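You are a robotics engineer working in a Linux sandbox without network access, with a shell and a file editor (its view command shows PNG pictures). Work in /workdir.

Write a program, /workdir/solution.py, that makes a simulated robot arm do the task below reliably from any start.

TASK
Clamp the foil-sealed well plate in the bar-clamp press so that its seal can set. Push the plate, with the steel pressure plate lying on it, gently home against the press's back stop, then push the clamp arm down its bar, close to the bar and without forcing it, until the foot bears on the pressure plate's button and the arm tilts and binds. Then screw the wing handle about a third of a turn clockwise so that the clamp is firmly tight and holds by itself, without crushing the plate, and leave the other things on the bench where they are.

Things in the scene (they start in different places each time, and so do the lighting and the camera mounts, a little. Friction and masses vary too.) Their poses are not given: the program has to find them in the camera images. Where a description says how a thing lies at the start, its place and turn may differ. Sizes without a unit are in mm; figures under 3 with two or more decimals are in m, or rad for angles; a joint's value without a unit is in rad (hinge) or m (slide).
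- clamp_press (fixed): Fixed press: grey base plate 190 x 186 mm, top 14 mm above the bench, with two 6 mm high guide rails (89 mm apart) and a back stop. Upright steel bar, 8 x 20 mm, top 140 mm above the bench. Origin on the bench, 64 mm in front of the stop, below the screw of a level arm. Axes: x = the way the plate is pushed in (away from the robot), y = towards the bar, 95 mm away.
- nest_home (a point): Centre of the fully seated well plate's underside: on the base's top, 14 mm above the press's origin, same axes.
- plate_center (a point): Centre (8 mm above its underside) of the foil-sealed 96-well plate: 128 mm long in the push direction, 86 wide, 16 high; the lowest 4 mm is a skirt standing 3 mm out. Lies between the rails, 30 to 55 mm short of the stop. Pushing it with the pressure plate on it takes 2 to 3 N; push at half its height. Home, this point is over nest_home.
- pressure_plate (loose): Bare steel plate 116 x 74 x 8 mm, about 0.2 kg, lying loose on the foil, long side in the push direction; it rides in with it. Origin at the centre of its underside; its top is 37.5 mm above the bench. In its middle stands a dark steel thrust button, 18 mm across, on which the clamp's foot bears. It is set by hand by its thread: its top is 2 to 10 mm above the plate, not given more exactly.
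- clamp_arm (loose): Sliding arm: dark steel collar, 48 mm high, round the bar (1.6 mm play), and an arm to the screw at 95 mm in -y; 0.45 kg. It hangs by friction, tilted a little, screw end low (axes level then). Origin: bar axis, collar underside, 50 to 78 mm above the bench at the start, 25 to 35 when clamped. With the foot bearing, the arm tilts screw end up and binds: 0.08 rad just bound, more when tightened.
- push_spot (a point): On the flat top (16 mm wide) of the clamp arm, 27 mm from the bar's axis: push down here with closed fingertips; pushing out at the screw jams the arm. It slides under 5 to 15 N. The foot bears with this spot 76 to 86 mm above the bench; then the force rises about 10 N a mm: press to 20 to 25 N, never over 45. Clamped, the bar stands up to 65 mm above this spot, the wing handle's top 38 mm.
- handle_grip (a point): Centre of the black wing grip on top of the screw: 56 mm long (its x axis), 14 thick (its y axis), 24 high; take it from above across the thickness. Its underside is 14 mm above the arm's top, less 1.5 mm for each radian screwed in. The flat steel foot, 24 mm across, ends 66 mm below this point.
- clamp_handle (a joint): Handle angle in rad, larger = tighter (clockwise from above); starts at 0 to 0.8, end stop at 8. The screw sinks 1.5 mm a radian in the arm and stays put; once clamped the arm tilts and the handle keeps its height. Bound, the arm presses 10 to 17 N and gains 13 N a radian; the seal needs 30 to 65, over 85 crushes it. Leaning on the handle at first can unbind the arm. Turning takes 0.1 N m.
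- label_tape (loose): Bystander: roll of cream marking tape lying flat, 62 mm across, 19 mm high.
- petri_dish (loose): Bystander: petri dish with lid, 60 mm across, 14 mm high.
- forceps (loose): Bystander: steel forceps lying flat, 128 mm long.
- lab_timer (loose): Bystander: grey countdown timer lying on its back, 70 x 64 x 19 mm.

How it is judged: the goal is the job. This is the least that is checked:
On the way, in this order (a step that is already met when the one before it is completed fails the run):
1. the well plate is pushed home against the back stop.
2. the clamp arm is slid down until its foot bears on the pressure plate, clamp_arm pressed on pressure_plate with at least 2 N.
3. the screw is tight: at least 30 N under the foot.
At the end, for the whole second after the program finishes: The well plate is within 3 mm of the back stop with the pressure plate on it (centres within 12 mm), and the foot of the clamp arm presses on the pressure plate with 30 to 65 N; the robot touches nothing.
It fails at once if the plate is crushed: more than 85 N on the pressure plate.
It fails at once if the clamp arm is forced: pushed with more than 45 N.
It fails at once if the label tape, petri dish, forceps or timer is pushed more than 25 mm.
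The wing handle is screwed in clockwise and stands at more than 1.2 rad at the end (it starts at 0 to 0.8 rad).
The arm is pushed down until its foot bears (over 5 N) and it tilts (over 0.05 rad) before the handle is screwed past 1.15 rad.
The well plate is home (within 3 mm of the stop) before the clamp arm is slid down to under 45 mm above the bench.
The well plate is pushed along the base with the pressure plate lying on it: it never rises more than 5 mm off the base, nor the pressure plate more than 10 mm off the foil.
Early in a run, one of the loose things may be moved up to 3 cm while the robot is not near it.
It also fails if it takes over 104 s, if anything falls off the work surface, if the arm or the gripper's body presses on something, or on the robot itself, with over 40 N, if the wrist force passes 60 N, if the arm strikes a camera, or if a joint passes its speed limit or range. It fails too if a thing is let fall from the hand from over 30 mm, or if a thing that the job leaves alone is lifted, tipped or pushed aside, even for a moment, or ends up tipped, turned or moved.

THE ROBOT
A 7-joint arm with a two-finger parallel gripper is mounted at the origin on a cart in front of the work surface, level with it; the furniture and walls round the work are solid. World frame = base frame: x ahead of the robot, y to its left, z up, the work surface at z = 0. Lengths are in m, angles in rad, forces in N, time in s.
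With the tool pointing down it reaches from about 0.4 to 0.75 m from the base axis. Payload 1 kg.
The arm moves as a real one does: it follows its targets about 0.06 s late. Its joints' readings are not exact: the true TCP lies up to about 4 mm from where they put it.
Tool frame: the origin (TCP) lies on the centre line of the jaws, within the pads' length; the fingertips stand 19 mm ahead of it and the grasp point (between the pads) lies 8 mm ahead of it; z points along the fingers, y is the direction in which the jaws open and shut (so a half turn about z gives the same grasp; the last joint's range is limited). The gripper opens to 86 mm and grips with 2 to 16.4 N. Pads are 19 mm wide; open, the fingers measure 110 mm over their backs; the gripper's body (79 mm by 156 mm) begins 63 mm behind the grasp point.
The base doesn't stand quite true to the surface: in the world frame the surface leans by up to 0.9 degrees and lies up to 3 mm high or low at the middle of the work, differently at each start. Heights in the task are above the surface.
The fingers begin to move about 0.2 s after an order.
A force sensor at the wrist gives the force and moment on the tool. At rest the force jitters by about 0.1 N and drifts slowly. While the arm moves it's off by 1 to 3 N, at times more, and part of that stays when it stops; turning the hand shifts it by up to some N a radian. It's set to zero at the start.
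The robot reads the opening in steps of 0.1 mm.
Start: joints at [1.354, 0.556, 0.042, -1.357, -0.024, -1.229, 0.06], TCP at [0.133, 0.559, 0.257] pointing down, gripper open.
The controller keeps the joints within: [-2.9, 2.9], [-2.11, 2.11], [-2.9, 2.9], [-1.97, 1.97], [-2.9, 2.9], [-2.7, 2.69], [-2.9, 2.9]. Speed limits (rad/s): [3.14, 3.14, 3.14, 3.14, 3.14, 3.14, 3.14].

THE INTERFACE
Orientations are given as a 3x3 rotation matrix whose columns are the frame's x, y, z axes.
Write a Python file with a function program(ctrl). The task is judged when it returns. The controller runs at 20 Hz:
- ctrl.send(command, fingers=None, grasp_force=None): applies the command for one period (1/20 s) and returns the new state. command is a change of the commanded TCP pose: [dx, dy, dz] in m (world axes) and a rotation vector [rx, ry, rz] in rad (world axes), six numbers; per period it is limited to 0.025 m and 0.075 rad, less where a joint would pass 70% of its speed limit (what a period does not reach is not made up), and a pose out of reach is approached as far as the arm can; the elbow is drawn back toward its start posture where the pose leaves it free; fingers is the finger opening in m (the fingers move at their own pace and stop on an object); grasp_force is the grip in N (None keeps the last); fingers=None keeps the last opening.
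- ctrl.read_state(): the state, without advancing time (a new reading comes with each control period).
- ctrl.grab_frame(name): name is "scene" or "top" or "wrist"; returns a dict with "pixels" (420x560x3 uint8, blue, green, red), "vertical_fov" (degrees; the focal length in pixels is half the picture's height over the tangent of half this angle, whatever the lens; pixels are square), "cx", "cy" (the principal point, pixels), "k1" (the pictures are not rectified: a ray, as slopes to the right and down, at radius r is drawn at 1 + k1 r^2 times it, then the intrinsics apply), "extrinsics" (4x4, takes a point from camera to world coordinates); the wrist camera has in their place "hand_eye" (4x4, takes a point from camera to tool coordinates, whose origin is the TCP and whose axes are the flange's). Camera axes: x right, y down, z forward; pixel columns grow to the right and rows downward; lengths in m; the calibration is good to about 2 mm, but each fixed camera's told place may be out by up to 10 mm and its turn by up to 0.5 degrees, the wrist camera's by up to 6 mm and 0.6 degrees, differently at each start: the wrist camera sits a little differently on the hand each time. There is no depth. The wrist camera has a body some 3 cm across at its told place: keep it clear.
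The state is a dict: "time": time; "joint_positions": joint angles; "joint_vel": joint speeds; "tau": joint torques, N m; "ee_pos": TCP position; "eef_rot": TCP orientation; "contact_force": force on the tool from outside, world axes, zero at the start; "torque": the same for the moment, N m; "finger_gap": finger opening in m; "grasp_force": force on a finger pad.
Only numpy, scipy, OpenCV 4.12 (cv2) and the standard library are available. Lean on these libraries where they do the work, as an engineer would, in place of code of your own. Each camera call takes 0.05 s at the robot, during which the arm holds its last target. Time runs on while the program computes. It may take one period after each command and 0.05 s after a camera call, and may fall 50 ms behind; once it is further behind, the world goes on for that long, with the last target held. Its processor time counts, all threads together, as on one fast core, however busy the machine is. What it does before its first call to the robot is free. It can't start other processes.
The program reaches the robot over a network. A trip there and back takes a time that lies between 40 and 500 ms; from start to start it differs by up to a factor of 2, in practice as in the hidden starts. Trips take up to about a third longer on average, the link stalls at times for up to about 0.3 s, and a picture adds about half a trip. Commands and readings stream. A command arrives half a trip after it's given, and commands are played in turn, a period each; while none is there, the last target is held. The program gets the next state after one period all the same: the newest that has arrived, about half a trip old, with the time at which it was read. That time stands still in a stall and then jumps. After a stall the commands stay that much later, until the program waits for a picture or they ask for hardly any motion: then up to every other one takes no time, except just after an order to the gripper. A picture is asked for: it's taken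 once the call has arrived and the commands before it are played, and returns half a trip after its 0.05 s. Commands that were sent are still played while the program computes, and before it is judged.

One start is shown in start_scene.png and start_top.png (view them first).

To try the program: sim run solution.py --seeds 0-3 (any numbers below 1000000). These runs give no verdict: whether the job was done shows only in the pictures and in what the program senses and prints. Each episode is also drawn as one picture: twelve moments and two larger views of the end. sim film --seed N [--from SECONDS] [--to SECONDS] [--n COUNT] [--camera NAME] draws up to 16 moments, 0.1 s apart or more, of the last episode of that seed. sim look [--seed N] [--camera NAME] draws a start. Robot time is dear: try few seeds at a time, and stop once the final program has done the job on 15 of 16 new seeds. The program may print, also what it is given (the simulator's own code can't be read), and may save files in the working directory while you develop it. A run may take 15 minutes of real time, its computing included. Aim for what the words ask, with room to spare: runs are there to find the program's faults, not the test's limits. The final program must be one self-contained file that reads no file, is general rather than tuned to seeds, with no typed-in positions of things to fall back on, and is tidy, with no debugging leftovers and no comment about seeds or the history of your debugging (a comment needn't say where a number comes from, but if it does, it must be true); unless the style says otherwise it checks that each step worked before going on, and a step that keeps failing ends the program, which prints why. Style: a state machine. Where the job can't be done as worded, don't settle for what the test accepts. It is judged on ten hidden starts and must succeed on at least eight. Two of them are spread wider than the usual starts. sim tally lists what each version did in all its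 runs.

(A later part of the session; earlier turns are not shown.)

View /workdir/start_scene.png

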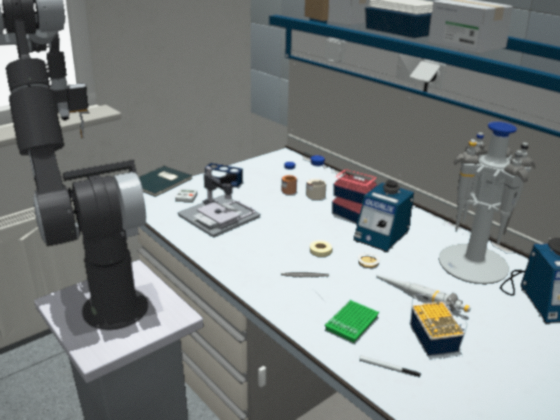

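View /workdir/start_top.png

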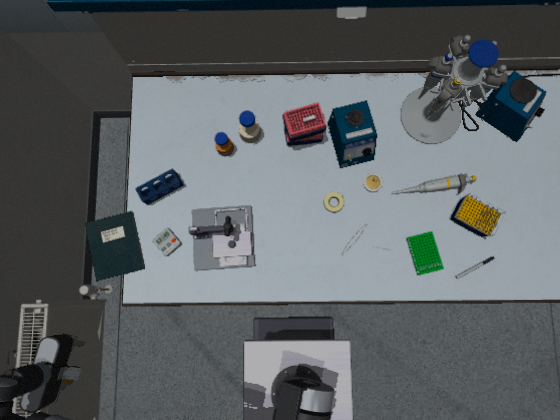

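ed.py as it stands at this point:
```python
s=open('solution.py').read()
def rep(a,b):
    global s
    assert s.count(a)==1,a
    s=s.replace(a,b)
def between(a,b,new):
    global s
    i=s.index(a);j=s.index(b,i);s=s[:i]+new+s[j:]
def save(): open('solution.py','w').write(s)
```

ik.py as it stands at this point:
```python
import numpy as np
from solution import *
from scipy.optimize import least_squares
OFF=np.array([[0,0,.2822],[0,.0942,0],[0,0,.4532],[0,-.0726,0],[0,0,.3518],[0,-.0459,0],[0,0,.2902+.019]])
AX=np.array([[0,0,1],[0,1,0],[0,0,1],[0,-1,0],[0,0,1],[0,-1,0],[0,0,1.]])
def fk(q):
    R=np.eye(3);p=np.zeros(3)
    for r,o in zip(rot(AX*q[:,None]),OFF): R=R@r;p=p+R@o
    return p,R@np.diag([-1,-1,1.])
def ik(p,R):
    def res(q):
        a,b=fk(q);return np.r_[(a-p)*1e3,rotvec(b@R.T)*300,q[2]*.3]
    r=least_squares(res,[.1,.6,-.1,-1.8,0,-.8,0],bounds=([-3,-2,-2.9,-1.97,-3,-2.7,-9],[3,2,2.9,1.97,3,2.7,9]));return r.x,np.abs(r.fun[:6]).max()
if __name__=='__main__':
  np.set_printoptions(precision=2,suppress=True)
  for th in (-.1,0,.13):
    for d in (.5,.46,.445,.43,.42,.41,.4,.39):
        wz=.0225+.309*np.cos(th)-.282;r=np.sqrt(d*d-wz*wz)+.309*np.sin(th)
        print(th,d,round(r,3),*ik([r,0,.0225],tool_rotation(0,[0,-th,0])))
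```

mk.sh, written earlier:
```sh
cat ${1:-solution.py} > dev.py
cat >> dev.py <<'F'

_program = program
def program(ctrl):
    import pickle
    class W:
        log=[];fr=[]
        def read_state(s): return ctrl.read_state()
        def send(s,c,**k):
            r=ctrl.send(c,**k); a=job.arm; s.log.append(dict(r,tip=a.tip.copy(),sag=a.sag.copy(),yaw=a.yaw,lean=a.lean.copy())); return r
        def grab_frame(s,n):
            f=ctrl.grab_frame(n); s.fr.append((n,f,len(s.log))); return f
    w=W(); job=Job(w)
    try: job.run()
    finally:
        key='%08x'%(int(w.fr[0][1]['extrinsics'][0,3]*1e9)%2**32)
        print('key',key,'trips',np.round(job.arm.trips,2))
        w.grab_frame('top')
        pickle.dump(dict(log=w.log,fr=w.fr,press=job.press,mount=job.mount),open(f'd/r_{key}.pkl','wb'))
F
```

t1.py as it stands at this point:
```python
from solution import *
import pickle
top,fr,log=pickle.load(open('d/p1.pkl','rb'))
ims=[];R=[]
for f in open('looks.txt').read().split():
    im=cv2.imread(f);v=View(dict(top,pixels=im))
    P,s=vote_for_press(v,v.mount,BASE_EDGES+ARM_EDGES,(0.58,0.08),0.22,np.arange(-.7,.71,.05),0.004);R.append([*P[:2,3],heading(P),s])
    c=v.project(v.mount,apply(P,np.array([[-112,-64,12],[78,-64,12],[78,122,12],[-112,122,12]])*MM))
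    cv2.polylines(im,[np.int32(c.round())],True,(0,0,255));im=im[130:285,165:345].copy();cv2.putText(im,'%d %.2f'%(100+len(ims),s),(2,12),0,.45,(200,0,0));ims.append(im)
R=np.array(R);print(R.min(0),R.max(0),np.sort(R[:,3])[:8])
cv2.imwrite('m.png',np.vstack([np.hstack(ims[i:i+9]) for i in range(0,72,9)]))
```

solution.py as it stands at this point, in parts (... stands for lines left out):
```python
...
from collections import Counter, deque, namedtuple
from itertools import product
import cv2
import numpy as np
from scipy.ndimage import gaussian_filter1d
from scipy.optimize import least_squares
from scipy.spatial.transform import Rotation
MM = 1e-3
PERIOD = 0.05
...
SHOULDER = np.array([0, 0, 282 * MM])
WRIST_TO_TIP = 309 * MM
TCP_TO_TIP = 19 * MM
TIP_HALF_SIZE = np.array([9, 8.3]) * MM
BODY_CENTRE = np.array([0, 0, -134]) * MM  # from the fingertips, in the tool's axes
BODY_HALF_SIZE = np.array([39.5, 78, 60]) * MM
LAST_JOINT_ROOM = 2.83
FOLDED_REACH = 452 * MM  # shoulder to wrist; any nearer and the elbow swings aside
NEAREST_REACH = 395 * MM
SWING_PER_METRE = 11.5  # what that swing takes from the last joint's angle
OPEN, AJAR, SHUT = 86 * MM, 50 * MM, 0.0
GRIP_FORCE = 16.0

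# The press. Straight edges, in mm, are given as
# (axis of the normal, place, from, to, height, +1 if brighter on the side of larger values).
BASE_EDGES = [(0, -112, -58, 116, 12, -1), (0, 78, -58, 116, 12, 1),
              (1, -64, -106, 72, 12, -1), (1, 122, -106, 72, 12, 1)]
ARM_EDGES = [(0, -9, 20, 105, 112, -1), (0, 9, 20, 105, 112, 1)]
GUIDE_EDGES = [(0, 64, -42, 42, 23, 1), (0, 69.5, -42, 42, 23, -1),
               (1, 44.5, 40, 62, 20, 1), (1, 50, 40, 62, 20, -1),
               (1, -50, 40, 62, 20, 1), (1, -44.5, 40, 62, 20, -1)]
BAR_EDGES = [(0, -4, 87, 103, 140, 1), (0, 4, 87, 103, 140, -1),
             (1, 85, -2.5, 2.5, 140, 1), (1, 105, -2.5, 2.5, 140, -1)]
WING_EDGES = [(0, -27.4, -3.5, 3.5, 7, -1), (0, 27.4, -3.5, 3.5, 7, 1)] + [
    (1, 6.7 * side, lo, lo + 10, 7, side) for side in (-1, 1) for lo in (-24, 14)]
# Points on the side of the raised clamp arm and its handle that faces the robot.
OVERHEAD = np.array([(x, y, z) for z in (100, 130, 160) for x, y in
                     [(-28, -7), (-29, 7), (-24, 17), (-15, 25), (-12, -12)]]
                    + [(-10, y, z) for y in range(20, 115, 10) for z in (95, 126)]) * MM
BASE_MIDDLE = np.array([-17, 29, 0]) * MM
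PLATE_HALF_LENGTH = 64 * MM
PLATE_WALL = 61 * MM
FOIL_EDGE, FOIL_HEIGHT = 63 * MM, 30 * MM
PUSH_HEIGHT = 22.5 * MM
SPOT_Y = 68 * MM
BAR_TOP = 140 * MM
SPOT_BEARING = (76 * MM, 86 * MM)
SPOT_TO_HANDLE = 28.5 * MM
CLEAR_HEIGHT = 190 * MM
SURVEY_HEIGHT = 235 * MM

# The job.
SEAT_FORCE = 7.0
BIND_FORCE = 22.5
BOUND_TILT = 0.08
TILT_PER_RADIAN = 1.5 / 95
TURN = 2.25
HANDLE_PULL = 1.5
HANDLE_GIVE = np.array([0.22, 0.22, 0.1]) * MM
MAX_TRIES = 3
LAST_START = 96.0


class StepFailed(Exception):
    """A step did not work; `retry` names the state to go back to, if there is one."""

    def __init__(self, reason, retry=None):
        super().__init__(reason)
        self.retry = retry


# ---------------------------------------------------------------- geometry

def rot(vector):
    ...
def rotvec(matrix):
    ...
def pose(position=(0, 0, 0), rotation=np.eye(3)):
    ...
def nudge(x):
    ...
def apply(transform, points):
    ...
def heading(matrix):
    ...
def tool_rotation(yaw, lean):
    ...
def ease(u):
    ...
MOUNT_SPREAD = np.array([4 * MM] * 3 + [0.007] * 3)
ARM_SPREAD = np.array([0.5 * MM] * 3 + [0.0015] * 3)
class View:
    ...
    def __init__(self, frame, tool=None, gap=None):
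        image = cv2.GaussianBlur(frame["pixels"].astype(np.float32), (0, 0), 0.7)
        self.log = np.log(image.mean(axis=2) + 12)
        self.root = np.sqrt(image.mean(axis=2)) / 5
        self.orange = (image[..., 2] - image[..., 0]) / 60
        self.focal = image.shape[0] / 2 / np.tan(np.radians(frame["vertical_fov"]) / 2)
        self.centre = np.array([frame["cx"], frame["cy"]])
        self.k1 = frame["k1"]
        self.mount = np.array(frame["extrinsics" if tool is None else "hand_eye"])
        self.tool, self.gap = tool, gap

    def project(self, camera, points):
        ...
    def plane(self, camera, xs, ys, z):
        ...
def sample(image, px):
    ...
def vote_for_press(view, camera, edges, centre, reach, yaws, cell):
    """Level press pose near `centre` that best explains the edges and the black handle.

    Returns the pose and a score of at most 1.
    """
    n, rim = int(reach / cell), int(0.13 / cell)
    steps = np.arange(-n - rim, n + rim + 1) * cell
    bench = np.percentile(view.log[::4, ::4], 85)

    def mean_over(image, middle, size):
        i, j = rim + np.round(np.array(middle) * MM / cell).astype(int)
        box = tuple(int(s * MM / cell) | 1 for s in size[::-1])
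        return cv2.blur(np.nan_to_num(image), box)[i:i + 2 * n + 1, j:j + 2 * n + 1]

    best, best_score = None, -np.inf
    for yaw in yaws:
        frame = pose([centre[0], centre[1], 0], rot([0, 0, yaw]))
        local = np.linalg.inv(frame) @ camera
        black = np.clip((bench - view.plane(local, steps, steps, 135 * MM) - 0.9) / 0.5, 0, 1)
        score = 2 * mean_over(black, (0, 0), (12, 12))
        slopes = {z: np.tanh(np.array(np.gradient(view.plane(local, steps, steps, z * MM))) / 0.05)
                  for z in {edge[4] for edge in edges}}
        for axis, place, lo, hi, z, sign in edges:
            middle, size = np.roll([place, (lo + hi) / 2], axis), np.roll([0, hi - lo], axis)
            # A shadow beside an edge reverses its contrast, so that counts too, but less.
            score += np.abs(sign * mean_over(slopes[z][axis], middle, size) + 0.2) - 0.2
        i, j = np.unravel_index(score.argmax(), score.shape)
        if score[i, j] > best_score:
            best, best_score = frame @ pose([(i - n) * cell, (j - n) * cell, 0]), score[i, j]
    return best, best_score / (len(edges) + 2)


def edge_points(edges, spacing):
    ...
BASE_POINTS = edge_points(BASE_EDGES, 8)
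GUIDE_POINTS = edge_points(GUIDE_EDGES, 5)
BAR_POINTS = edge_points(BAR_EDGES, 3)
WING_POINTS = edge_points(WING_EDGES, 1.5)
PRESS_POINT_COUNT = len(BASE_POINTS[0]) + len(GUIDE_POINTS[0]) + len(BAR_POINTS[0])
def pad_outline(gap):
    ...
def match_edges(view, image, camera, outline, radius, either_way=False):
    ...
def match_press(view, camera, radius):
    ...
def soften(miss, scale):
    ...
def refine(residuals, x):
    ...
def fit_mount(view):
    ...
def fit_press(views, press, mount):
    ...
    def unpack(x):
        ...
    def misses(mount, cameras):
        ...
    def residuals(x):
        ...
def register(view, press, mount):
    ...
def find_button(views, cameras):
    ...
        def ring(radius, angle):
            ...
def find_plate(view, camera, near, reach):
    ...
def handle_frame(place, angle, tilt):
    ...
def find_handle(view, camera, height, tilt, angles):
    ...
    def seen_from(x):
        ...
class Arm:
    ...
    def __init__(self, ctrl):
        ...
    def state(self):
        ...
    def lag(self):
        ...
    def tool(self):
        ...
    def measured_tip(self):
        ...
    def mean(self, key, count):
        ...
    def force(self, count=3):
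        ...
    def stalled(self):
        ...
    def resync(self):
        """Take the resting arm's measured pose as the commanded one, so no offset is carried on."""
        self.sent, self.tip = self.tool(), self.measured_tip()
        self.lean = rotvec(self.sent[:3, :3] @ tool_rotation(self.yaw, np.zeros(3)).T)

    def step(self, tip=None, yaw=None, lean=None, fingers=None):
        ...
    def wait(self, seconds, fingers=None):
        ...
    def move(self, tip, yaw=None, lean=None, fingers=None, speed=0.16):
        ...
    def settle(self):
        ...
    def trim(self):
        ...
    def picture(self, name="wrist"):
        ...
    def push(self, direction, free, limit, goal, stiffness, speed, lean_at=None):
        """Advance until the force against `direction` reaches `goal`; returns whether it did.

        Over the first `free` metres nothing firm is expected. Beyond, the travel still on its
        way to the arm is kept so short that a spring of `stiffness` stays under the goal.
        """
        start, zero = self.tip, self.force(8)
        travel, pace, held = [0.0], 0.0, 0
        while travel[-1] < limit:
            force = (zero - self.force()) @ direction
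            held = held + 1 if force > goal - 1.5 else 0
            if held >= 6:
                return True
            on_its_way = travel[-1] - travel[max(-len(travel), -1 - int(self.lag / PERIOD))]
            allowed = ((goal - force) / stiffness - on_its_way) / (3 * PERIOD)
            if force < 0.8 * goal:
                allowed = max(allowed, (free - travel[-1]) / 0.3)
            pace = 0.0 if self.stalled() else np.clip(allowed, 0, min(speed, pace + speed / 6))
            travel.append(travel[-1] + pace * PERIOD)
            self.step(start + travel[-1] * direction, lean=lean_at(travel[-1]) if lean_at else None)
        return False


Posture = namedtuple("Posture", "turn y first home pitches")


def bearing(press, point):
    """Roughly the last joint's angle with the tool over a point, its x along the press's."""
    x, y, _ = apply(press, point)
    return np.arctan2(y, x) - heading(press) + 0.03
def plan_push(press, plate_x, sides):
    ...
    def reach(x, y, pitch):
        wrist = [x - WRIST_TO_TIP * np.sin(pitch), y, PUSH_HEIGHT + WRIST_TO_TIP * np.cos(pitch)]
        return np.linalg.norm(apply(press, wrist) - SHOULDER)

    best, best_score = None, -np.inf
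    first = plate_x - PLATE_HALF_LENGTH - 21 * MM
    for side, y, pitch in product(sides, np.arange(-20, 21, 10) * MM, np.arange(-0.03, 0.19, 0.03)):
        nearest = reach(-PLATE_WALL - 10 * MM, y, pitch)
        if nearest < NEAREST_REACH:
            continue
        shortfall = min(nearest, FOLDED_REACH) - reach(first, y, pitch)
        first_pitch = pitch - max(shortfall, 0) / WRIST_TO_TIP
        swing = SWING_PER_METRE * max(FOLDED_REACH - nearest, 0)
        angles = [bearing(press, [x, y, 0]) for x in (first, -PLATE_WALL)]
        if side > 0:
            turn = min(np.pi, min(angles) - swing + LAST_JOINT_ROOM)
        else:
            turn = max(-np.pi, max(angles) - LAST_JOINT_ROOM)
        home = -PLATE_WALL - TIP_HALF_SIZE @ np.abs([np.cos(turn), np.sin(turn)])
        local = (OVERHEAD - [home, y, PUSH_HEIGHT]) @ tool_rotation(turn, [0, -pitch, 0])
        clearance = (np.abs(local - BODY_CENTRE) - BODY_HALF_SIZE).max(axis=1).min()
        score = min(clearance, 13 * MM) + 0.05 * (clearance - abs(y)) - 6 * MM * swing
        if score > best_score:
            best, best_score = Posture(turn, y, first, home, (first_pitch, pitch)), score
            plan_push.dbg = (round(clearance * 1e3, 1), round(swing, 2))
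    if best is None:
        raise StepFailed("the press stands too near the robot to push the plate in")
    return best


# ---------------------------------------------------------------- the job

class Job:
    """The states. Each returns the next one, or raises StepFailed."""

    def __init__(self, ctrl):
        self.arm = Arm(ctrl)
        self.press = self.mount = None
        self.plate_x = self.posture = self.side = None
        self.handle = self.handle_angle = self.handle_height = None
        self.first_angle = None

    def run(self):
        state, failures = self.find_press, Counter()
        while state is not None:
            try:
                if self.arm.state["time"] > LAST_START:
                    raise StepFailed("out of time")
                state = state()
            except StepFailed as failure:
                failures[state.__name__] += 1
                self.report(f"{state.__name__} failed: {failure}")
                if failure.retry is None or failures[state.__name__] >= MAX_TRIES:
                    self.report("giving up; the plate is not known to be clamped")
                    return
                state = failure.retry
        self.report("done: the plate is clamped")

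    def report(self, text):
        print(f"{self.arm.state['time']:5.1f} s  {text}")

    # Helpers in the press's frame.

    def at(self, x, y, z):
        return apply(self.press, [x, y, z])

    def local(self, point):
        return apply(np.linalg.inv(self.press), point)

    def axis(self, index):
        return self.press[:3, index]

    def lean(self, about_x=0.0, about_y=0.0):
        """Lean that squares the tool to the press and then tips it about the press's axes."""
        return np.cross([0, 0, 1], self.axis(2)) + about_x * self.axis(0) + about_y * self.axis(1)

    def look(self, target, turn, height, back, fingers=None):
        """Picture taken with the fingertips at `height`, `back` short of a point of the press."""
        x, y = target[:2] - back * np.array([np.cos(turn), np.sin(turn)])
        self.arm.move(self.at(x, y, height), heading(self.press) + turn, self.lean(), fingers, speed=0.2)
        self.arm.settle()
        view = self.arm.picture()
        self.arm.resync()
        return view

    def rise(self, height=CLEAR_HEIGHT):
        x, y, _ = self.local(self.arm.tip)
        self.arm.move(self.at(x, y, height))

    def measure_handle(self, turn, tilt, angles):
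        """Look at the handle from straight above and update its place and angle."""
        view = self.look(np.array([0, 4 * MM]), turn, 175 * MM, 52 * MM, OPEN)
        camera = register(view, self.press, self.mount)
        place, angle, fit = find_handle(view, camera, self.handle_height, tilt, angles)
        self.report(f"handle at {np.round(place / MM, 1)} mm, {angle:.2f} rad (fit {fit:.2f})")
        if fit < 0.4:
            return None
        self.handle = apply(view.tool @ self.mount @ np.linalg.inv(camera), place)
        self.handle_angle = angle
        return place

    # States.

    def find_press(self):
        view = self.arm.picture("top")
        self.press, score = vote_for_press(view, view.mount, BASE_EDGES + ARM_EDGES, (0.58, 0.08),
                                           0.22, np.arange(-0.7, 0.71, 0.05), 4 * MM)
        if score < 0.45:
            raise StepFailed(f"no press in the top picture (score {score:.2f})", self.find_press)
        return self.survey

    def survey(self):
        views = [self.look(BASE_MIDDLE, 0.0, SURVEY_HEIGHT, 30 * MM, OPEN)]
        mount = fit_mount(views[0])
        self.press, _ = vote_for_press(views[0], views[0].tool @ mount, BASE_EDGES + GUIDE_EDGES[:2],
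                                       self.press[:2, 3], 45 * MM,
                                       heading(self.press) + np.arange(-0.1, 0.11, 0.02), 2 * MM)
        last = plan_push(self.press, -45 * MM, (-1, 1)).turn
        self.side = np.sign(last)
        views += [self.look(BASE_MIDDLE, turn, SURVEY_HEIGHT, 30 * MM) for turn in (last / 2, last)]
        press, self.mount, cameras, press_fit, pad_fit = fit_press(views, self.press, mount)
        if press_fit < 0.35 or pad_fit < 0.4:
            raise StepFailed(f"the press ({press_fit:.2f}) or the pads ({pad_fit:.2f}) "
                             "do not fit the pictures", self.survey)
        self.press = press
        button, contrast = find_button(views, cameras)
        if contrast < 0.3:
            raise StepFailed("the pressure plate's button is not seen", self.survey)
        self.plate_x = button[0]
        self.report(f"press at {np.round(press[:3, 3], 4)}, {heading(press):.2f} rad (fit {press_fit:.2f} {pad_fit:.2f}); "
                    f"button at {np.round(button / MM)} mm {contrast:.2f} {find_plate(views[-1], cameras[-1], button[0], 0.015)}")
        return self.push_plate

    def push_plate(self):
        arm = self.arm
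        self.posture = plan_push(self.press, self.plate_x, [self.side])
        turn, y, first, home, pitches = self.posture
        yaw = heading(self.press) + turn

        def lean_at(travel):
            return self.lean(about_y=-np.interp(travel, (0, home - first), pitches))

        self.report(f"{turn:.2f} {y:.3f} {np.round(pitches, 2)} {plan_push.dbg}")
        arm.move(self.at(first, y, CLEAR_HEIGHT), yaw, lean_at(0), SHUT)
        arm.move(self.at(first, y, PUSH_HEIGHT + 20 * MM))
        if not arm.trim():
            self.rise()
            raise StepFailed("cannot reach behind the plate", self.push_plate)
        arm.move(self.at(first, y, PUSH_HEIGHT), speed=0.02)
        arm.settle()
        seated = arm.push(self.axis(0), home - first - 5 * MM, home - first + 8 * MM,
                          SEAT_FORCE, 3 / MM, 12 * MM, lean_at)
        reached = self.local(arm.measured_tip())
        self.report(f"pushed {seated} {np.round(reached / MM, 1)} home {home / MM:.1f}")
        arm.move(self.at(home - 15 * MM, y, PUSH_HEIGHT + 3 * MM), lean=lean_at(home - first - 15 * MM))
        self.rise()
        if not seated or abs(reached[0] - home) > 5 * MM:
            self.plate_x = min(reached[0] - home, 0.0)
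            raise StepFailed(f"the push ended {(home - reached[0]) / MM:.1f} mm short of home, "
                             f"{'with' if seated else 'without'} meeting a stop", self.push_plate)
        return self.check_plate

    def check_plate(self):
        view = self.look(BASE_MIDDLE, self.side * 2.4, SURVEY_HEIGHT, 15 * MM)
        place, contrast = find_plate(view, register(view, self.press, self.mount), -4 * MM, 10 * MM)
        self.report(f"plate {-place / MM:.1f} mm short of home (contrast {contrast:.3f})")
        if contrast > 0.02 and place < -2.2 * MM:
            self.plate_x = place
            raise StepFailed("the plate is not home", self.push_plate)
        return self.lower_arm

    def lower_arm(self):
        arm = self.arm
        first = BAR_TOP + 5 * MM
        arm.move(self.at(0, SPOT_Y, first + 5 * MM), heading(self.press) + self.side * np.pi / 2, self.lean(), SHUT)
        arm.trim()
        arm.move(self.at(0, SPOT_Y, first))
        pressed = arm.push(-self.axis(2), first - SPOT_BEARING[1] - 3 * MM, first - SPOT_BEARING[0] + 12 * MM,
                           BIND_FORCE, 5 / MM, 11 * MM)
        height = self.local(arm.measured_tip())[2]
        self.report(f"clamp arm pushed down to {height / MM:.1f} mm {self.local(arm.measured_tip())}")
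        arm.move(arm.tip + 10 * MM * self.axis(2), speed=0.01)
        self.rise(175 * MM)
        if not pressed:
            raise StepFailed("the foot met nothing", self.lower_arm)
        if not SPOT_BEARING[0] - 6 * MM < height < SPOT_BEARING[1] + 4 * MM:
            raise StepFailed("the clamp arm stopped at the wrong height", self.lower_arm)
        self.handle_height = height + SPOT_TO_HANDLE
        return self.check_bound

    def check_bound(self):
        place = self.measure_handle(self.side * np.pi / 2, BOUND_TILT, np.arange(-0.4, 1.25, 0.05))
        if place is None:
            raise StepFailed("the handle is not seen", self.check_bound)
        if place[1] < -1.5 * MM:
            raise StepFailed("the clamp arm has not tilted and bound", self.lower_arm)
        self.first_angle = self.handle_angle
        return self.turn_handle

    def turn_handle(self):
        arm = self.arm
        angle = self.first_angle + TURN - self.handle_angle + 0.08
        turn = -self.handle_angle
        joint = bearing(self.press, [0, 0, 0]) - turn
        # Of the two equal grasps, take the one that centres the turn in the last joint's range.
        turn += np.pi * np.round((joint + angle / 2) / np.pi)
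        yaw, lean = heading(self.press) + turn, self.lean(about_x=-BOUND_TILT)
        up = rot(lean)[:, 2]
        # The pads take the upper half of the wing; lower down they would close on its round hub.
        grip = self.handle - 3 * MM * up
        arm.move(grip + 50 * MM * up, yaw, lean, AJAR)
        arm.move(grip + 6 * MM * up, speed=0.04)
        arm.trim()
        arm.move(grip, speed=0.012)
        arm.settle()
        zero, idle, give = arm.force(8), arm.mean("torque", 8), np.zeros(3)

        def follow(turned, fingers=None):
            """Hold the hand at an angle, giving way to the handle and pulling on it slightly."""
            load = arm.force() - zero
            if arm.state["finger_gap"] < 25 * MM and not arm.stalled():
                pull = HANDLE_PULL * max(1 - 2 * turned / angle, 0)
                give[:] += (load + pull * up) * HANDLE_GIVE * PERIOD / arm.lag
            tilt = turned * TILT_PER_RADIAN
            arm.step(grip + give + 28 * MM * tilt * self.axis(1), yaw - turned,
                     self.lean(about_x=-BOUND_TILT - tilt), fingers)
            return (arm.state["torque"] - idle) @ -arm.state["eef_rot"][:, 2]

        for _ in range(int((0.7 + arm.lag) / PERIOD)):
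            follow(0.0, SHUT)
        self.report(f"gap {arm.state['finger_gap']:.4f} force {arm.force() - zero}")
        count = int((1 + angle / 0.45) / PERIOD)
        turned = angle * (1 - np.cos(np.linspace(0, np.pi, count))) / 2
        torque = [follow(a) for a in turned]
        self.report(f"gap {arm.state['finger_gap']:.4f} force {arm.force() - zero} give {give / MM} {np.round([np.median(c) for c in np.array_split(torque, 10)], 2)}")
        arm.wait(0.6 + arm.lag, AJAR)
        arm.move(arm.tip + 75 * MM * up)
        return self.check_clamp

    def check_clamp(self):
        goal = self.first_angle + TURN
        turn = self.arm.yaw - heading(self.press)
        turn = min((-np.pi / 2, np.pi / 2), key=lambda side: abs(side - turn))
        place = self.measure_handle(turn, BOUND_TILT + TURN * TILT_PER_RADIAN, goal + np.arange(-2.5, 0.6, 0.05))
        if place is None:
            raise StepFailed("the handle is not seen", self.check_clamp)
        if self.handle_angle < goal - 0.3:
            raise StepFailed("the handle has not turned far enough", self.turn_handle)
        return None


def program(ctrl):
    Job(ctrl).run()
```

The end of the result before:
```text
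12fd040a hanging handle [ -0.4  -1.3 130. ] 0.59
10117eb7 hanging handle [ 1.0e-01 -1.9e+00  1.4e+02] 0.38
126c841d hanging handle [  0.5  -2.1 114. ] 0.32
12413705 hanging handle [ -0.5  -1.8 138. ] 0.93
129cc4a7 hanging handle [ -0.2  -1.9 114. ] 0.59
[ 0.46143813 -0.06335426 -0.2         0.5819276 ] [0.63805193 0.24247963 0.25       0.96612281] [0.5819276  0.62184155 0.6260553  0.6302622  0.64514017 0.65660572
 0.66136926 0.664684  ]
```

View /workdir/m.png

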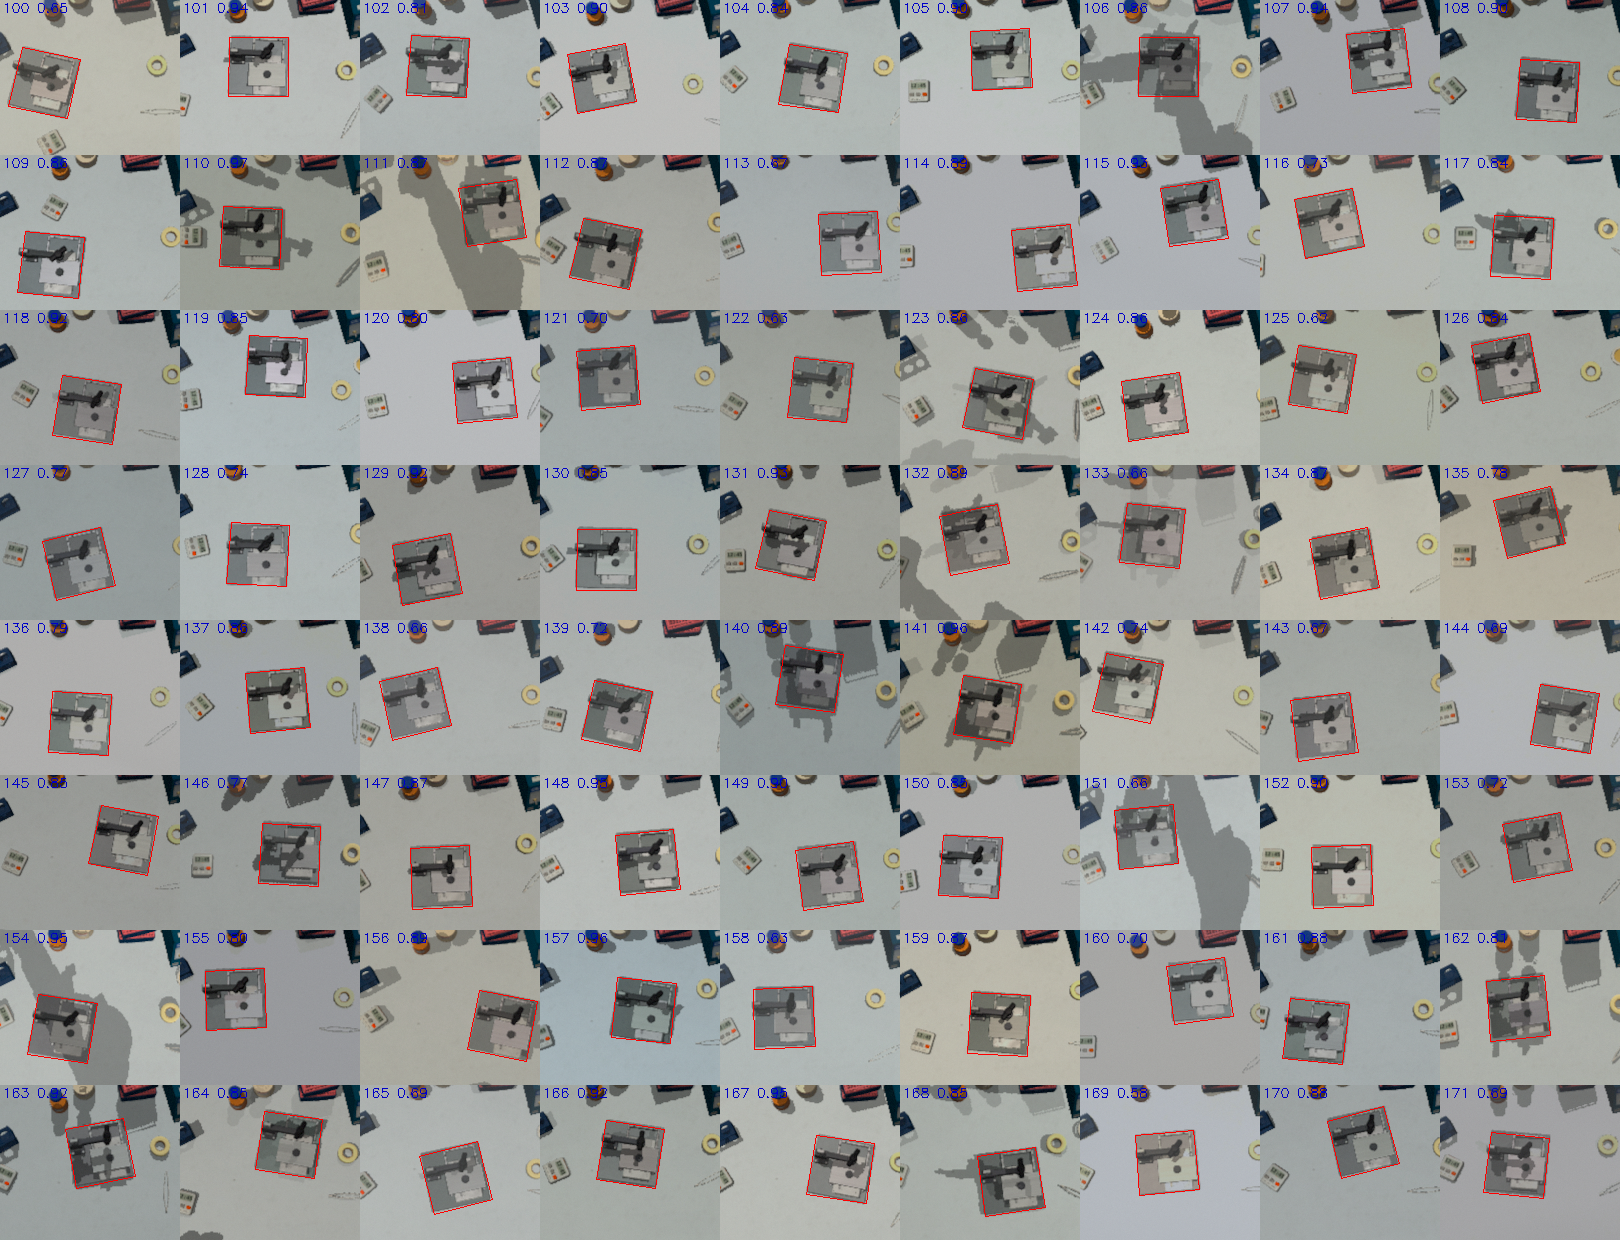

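```bash
cd /workdir; python3 - <<'E'
from ed import *
rep("NEAREST_REACH = 395 * MM","NEAREST_REACH = 382 * MM")
rep("    bench = np.percentile(view.log[::4, ::4], 85)\n","    darkest, bench = np.percentile(view.log[::2, ::2], (0.5, 85))\n")
rep("""        black = np.clip((bench - view.plane(local, steps, steps, 135 * MM) - 0.9) / 0.5, 0, 1)
        score = 2 * mean_over(black, (0, 0), (12, 12))
""","""        dark = (bench - view.plane(local, steps, steps, 135 * MM)) / (bench - darkest)
        score = 2 * mean_over(np.clip((dark - 0.5) / 0.25, 0, 1), (0, 0), (12, 12))
""")
rep("            plan_push.dbg = (round(clearance * 1e3, 1), round(swing, 2))\n","")
rep("FOIL_EDGE, FOIL_HEIGHT = 63 * MM","FOIL_EDGE, FOIL_HEIGHT = 63.5 * MM")
between("SPOT_TO_HANDLE =","class StepFailed",'''SPOT_TO_HANDLE = 28.5 * MM
HANDLE_SWAY = 35 * MM  # how far the handle moves towards the bar for each radian of tilt
BOUND_TILT = 0.08
TILT_PER_RADIAN = 1.5 / 95

# The job.
CLEAR_HEIGHT = 180 * MM
SURVEY_HEIGHT = 235 * MM
SEAT_FORCE = 8.0
BIND_FORCE = 23.0
TURN = 2.25  # 10 to 17 N when bound, plus 13 N a radian, makes 39 to 46 N
GRIP_TWIST = 0.07  # the hand turns this much further than the handle does
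HANDLE_PULL = 1.5
HANDLE_GIVE = np.array([0.22, 0.22, 0.1]) * MM  # per newton, in one lag of the link
MIN_TORQUE_RISE = 0.04
MAX_TRIES = 3
LAST_START = 96.0


''')
rep("if force < 0.8 * goal:","if force < 0.85 * goal:")
rep('''        self.lean = rotvec(self.sent''','''        self.lean = rotvec(self.sent''')
i=s.index("class Job:")
import ed
ed.s=ed.s[:ed.s.index("class Job:")]+'''class Job:
    """The states. Each returns the next one, or raises StepFailed."""

    def __init__(self, ctrl):
        self.arm = Arm(ctrl)
        self.failures = Counter()
        self.rough_press = self.press = self.mount = None
        self.side = None  # which way round the hand turns from the press's heading
        self.plate_x = None
        self.handle = self.handle_height = self.handle_angle = self.goal_angle = None
        self.grip = None

    def run(self):
        state = self.find_press
        while state is not None:
            try:
                if self.arm.state["time"] > LAST_START:
                    raise StepFailed("out of time")
                state = state()
            except StepFailed as failure:
                self.failures[state] += 1
                self.report(f"{state.__name__} failed: {failure}")
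                if failure.retry is None or self.failures[state] >= MAX_TRIES:
                    self.report("giving up; the plate is not known to be clamped")
                    return
                state = failure.retry
        self.report("done: the plate is clamped")

    def report(self, text):
        print(f"{self.arm.state['time']:5.1f} s  {text}")

    # Helpers in the press's frame.

    def at(self, x, y, z):
        return apply(self.press, [x, y, z])

    def local(self, point):
        return apply(np.linalg.inv(self.press), point)

    def axis(self, index):
        return self.press[:3, index]

    def yaw(self, turn):
        return heading(self.press) + turn

    def lean(self, about_x=0.0, about_y=0.0):
        """Lean that squares the tool to the press and then tips it about the press's axes."""
        return np.cross([0, 0, 1], self.axis(2)) + about_x * self.axis(0) + about_y * self.axis(1)

    def rise(self):
        x, y, _ = self.local(self.arm.tip)
        self.arm.move(self.at(x, y, CLEAR_HEIGHT))

    def look(self, target, turn, height, back, fingers=None):
        """Picture taken with the fingertips at `height`, `back` short of a point of the press."""
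        x, y = target[:2] - back * np.array([np.cos(turn), np.sin(turn)])
        self.arm.move(self.at(x, y, height), self.yaw(turn), self.lean(), fingers, speed=0.2)
        self.arm.settle()
        view = self.arm.picture()
        self.arm.resync()
        return view

    def measure_handle(self, state, tilt, angles):
        """Look at the handle from straight above and update its place and angle.

        Returns how far it stands towards the bar: a hanging arm holds it about 2 mm away
        from the bar, a bound one about 2 mm towards it.
        """
        turn = np.copysign(np.pi / 2, self.arm.yaw - self.yaw(0))
        height = CLEAR_HEIGHT + 15 * MM * self.failures[state]
        view = self.look(np.array([0, 2 * MM]), turn, height, 54 * MM, OPEN)
        camera = register(view, self.press, self.mount)
        place, angle, fit = find_handle(view, camera, self.handle_height, tilt, angles)
        if fit < 0.4:
            raise StepFailed("the handle is not seen", state)
        self.handle = apply(view.tool @ self.mount @ np.linalg.inv(camera), place)
        self.handle_angle = angle
        self.report(f"handle at {angle:.2f} rad, {place[1] / MM:.1f} mm towards the bar")
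        return place[1]

    # States.

    def find_press(self):
        view = self.arm.picture("top")
        self.rough_press, score = vote_for_press(view, view.mount, BASE_EDGES + ARM_EDGES, WORK_MIDDLE,
                                                 WORK_REACH, np.arange(-0.7, 0.71, 0.05), 4 * MM)
        if score < 0.45:
            raise StepFailed(f"no press in the top picture (score {score:.2f})", self.find_press)
        return self.survey

    def survey(self):
        """Measure the press, the camera's mount and the plate from three sides."""
        height = SURVEY_HEIGHT + 20 * MM * self.failures[self.survey]
        self.press = self.rough_press
        views = [self.look(BASE_MIDDLE, 0.0, height, 30 * MM, OPEN)]
        mount = fit_mount(views[0])
        self.press, _ = vote_for_press(views[0], views[0].tool @ mount, BASE_EDGES + GUIDE_EDGES[:2],
                                       self.press[:2, 3], 45 * MM,
                                       self.yaw(np.arange(-0.1, 0.11, 0.02)), 2 * MM)
        last = plan_push(self.press, -45 * MM, (-1, 1)).turn
        self.side = np.sign(last)
        views += [self.look(BASE_MIDDLE, turn, height, 30 * MM) for turn in (last / 2, last)]
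        self.press, self.mount, cameras, press_fit, pad_fit = fit_press(views, self.press, mount)
        if min(press_fit, pad_fit) < 0.45:
            raise StepFailed(f"poor fit of the press ({press_fit:.2f}) or the pads ({pad_fit:.2f})",
                             self.survey)
        (self.plate_x, _), contrast = find_button(views, cameras)
        if contrast < 0.2:
            raise StepFailed("the pressure plate's button is not seen", self.survey)
        self.report(f"press at ({self.press[0, 3]:.3f}, {self.press[1, 3]:.3f}), turned {self.yaw(0):.2f} rad "
                    f"(fit {press_fit:.2f}); plate {-self.plate_x / MM:.0f} mm short of home")
        return self.push_plate

    def push_plate(self):
        arm = self.arm
        turn, y, first, home, pitches = plan_push(self.press, self.plate_x, [self.side])
        length = home - first

        def lean_at(travel):
            return self.lean(about_y=-np.interp(travel, (0, length), pitches))

        arm.move(self.at(first, y, CLEAR_HEIGHT), self.yaw(turn), lean_at(0), SHUT)
        arm.move(self.at(first, y, PUSH_HEIGHT + 20 * MM))
        if not arm.trim():
            self.rise()
            raise StepFailed("cannot reach behind the plate", self.push_plate)
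        arm.move(self.at(first, y, PUSH_HEIGHT), speed=0.02)
        arm.settle()
        seated = arm.push(self.axis(0), length - 5 * MM, length + 12 * MM, SEAT_FORCE, 3 / MM, 12 * MM, lean_at)
        short = home - self.local(arm.measured_tip())[0]
        arm.move(arm.tip + 3 * MM * self.axis(2) - 15 * MM * self.axis(0), lean=lean_at(length - 15 * MM))
        self.rise()
        if not seated:
            raise StepFailed("the fingers met no stop")
        if abs(short) > 5 * MM:
            self.plate_x = min(-short, 0.0)
            raise StepFailed(f"the plate stopped {short / MM:.1f} mm short of home", self.push_plate)
        return self.check_plate

    def check_plate(self):
        view = self.look(BASE_MIDDLE, self.side * 2.4, SURVEY_HEIGHT, 15 * MM)
        place, contrast = find_plate(view, register(view, self.press, self.mount), -3 * MM, 7 * MM)
        if contrast < 0.02:
            self.report("plate home by touch; its edge does not show in the picture")
        elif place < -2.5 * MM:
            self.plate_x = place
            raise StepFailed(f"the plate is seen {-place / MM:.1f} mm short of home", self.push_plate)
        else:
            self.report(f"plate home (seen {abs(place) / MM:.1f} mm from it)")
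        return self.lower_arm

    def lower_arm(self):
        arm, first = self.arm, BAR_TOP + 5 * MM
        turn = np.copysign(np.pi / 2, arm.yaw - self.yaw(0))
        arm.move(self.at(0, SPOT_Y, first + 5 * MM), self.yaw(turn), self.lean(), SHUT)
        if not arm.trim():
            self.rise()
            raise StepFailed("cannot reach the clamp arm", self.lower_arm)
        arm.move(self.at(0, SPOT_Y, first))
        lowest, highest = SPOT_BEARING
        pressed = arm.push(-self.axis(2), first - highest - 3 * MM, first - lowest + 15 * MM,
                           BIND_FORCE, 5 / MM, 11 * MM)
        height = self.local(arm.measured_tip())[2]
        arm.move(arm.tip + 10 * MM * self.axis(2), speed=0.01)
        self.rise()
        if not pressed:
            raise StepFailed("the foot met nothing", self.lower_arm)
        if not lowest - 4 * MM < height < highest + 4 * MM:
            raise StepFailed(f"the clamp arm stopped at the wrong height, {height / MM:.0f} mm", self.lower_arm)
        self.report(f"the foot bears with the push spot {height / MM:.1f} mm above the bench")
        self.handle_height = height + SPOT_TO_HANDLE
        return self.check_bound

    def check_bound(self):
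        middle = 0.4 if self.handle_angle is None else self.handle_angle
        if self.measure_handle(self.check_bound, BOUND_TILT, middle + np.arange(-0.9, 0.9, 0.05)) < 0:
            raise StepFailed("the clamp arm has not tilted and bound", self.lower_arm)
        self.goal_angle = self.handle_angle + TURN
        return self.grip_handle

    def grip_handle(self):
        arm = self.arm
        # Of the two equal grasps, take the one that centres the turn in the last joint's range.
        halfway = bearing(self.press, [0, 0, 0]) + (self.handle_angle + self.goal_angle) / 2
        turn = np.pi * np.round(halfway / np.pi) - self.handle_angle
        lean = self.lean(about_x=-BOUND_TILT)
        up = rot(lean)[:, 2]
        # The pads take the upper half of the wing; lower down they would close on its round hub.
        place = self.handle - 3 * MM * up
        arm.move(place + 50 * MM * up, self.yaw(turn), lean, AJAR)
        arm.move(place + 6 * MM * up, speed=0.04)
        if not arm.trim():
            self.rise()
            raise StepFailed("cannot reach the handle", self.check_clamp)
        arm.move(place, speed=0.012)
        arm.settle()
        self.grip = Grip(arm, up, self.axis(1))
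        for _ in range(int((0.7 + arm.lag) / PERIOD)):
            self.grip.hold(0.0, HANDLE_PULL)
        for _ in range(20):
            if not self.grip.closed():
                self.grip.hold(0.0, HANDLE_PULL)
        gap = arm.state["finger_gap"]
        if not (self.grip.closed() and gap > 11 * MM):
            self.grip.release()
            raise StepFailed(f"the fingers closed to {gap / MM:.0f} mm, not on the wing", self.check_clamp)
        return self.turn_handle

    def turn_handle(self):
        angle = self.goal_angle - self.handle_angle + GRIP_TWIST
        shares = (1 - np.cos(np.linspace(0, np.pi, int((1 + angle / 0.45) / PERIOD)))) / 2
        # A slight pull at first keeps the hand from leaning on the handle and unbinding the arm.
        torques = [self.grip.hold(share * angle, HANDLE_PULL * max(1 - 2 * share, 0)) for share in shares]
        self.grip.release()
        self.handle_angle = self.goal_angle
        fifths = [np.median(part) for part in np.array_split(torques, 5)]
        self.report(f"turned {angle:.2f} rad; the torque went from {fifths[1]:.2f} to {fifths[4]:.2f} N m")
        if angle > 0.8 * TURN and fifths[4] - fifths[1] < MIN_TORQUE_RISE:
            raise StepFailed("the screw took up no load", self.lower_arm)
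        return self.check_clamp

    def check_clamp(self):
        sway = self.measure_handle(self.check_clamp, BOUND_TILT + TURN * TILT_PER_RADIAN,
                                   self.goal_angle + np.arange(-2.55, 0.55, 0.05))
        if sway < 0:
            raise StepFailed("the clamp arm has come unbound", self.lower_arm)
        if self.handle_angle < self.goal_angle - 0.3:
            raise StepFailed("the handle has not turned far enough", self.grip_handle)
        return None


def program(ctrl):
    Job(ctrl).run()
'''
rep('''Posture = namedtuple(''','''class Grip:
    """Holds the wing handle and turns it clockwise about `up`, giving way to sideways loads."""

    def __init__(self, arm, up, towards_bar):
        self.arm, self.up, self.towards_bar = arm, up, towards_bar
        self.place, self.yaw, self.lean = arm.tip, arm.yaw, arm.lean
        self.idle_force, self.idle_torque = arm.force(8), arm.mean("torque", 8)
        self.give = np.zeros(3)

    def closed(self):
        return self.arm.state["finger_gap"] < 24 * MM

    def hold(self, turned, pull):
        """One period at an angle, pulling up with `pull`; returns the torque that resists."""
        arm = self.arm
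        if self.closed() and not arm.stalled():
            load = arm.force() - self.idle_force + pull * self.up
            self.give = np.clip(self.give + load * HANDLE_GIVE * PERIOD / arm.lag, -8 * MM, 8 * MM)
        tilt = turned * TILT_PER_RADIAN * self.towards_bar
        arm.step(self.place + self.give + HANDLE_SWAY * tilt, self.yaw - turned,
                 self.lean + np.cross(self.up, tilt), SHUT)
        return (arm.state["torque"] - self.idle_torque) @ self.up

    def release(self):
        self.arm.wait(0.6 + self.arm.lag, AJAR)
        self.arm.move(self.arm.tip + 70 * MM * self.up)


Posture = namedtuple(''')
rep("GRIP_FORCE = 16.0\n","GRIP_FORCE = 16.0\nWORK_MIDDLE, WORK_REACH = (0.575, 0.05), 0.28  # the square of bench that is searched for the press\n")
rep("        self.root = ","        self.root = ")
save()
E
sed -i 's/(0.58,0.08),0.22/WORK_MIDDLE,WORK_REACH/' t1.py; ls pics/look_*.png | grep -v look_9.png | sort -t_ -k2 -n | head -32 >> looks.txt
python3 - <<'E'
exec(open('t1.py').read().replace("print(R.min(0)","print(len(R),[(100+i,R[i].round(2).tolist()) for i in np.argsort(np.hypot(R[:,0]-.07,R[:,1]))[[0,1,2,3,-1,-2]]],R.min(0)"))
import ik
for d in (.39,.38,.37):
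    wz=.0225+.309-.282;print(d,*ik.ik([np.sqrt(d*d-wz*wz),0,.0225],tool_rotation(0,[0,0,0])))
E
awk 'length>112' solution.py; sh mk.sh; sim run dev.py --seeds 156,114,169,106
```

```text
104 [(np.int64(144), [0.49, -0.01, -0.15, 0.69]), (np.int64(114), [0.49, -0.06, 0.1, 0.87]), (np.int64(190), [0.5, 0.0, -0.2, 0.97]), (np.int64(136), [0.48, 0.13, -0.1, 0.73]), (np.int64(196), [0.8, -0.11, 0.3, 0.66]), (np.int64(169), [0.8, -0.1, 0.35, 0.58])] [ 0.45923346 -0.10552321 -0.25        0.58492357] [0.80315024 0.24419655 0.35       0.97184299] [0.58492357 0.60837581 0.63375043 0.63824687 0.64995469 0.65818977
 0.66255844 0.66613687]
0.39 [ 0.42741649  0.80219375 -0.55534791 -1.97        0.75468817 -0.58628342
 -0.64430114] 0.0005270672514545716
0.38 [ 0.49125651  0.85624046 -0.66995604 -1.97        0.89817686 -0.64308875
 -0.77528594] 0.0007446041904168865
0.37 [ 0.56027982  0.93721769 -0.80949138 -1.97        1.05683709 -0.73419554
 -0.91624831] 0.0011448120144641472
        x = refine(lambda x: np.r_[soften(miss(seen_from(x)), radius / 2), x[:2] / (20 * MM), x[2] - angles[i]], x)
seed 156: ran (67.48 s, 0.61 s of it while the program computed)
  peaks (forces smoothed over 0.04 s; joint_speed as a share of its limit): {'wrist_N': 24.37, 'joint_speed': 0.43}
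  printed:
     12.3 s  press at (0.502, -0.076), turned -0.20 rad (fit 0.83); plate 46 mm short of home
     30.9 s  plate home (seen 0.2 mm from it)
     44.7 s  the foot bears with the push spot 81.8 mm above the bench
     46.5 s  handle at 0.30 rad, 1.5 mm towards the bar
     62.0 s  turned 2.32 rad; the torque went from 0.17 to 0.31 N m
     65.7 s  handle at 2.56 rad, 2.9 mm towards the bar
     65.7 s  done: the plate is clamped
    key 1189a260 trips [0.14 0.24 0.23 0.21 0.24 0.24 0.26]
seed 114: ran (64.78 s, 0.46 s of it while the program computed)
  peaks (forces smoothed over 0.04 s; joint_speed as a share of its limit): {'wrist_N': 22.87, 'joint_speed': 0.43}
  printed:
     12.3 s  press at (0.478, -0.072), turned 0.12 rad (fit 0.93); plate 39 mm short of home
     29.9 s  plate home (seen 0.3 mm from it)
     42.9 s  the foot bears with the push spot 81.0 mm above the bench
     44.5 s  handle at 0.66 rad, 1.8 mm towards the bar
     58.9 s  turned 2.32 rad; the torque went from 0.16 to 0.29 N m
     63.0 s  handle at 2.91 rad, 2.7 mm towards the bar
     63.0 s  done: the plate is clamped
    key 111b9421 trips [0.14 0.22 0.26 0.22 0.34 0.23 0.27]
seed 169: ran (72.14 s, 0.46 s of it while the program computed)
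  peaks (forces smoothed over 0.04 s; joint_speed as a share of its limit): {'wrist_N': 23.79, 'joint_speed': 0.45}
  printed:
     11.7 s  press at (0.549, 0.103), turned 0.12 rad (fit 0.83); plate 47 mm short of home
     31.5 s  plate home (seen 0.0 mm from it)
     46.2 s  the foot bears with the push spot 80.8 mm above the bench
     48.2 s  handle at 0.73 rad, 1.7 mm towards the bar
     66.5 s  turned 2.32 rad; the torque went from 0.16 to 0.29 N m
     70.2 s  handle at 2.98 rad, 3.2 mm towards the bar
     70.2 s  done: the plate is clamped
    key 13032c6c trips [0.18 0.31 0.32 0.28 0.27 0.23 0.28]
seed 106: ran (64.21 s, 0.5 s of it while the program computed)
  peaks (forces smoothed over 0.04 s; joint_speed as a share of its limit): {'wrist_N': 24.07, 'joint_speed': 0.45}
  printed:
     11.5 s  press at (0.602, 0.073), turned -0.00 rad (fit 0.86); plate 32 mm short of home
     27.7 s  plate home (seen 0.5 mm from it)
     41.7 s  the foot bears with the push spot 83.8 mm above the bench
     43.9 s  handle at 0.56 rad, 1.9 mm towards the bar
     58.8 s  turned 2.32 rad; the torque went from 0.16 to 0.29 N m
     62.5 s  handle at 2.84 rad, 3.5 mm towards the bar
     62.5 s  done: the plate is clamped
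    key 0ff568b0 trips [0.11 0.27 0.16 0.19 0.13 0.19 0.3 ]
seed 106 drawn, picture: /workdir/pics/film_13_106.png
seed 114 drawn, picture: /workdir/pics/film_13_114.png
seed 156 drawn, picture: /workdir/pics/film_13_156.png
seed 169 drawn, picture: /workdir/pics/film_13_169.png
4 run
```

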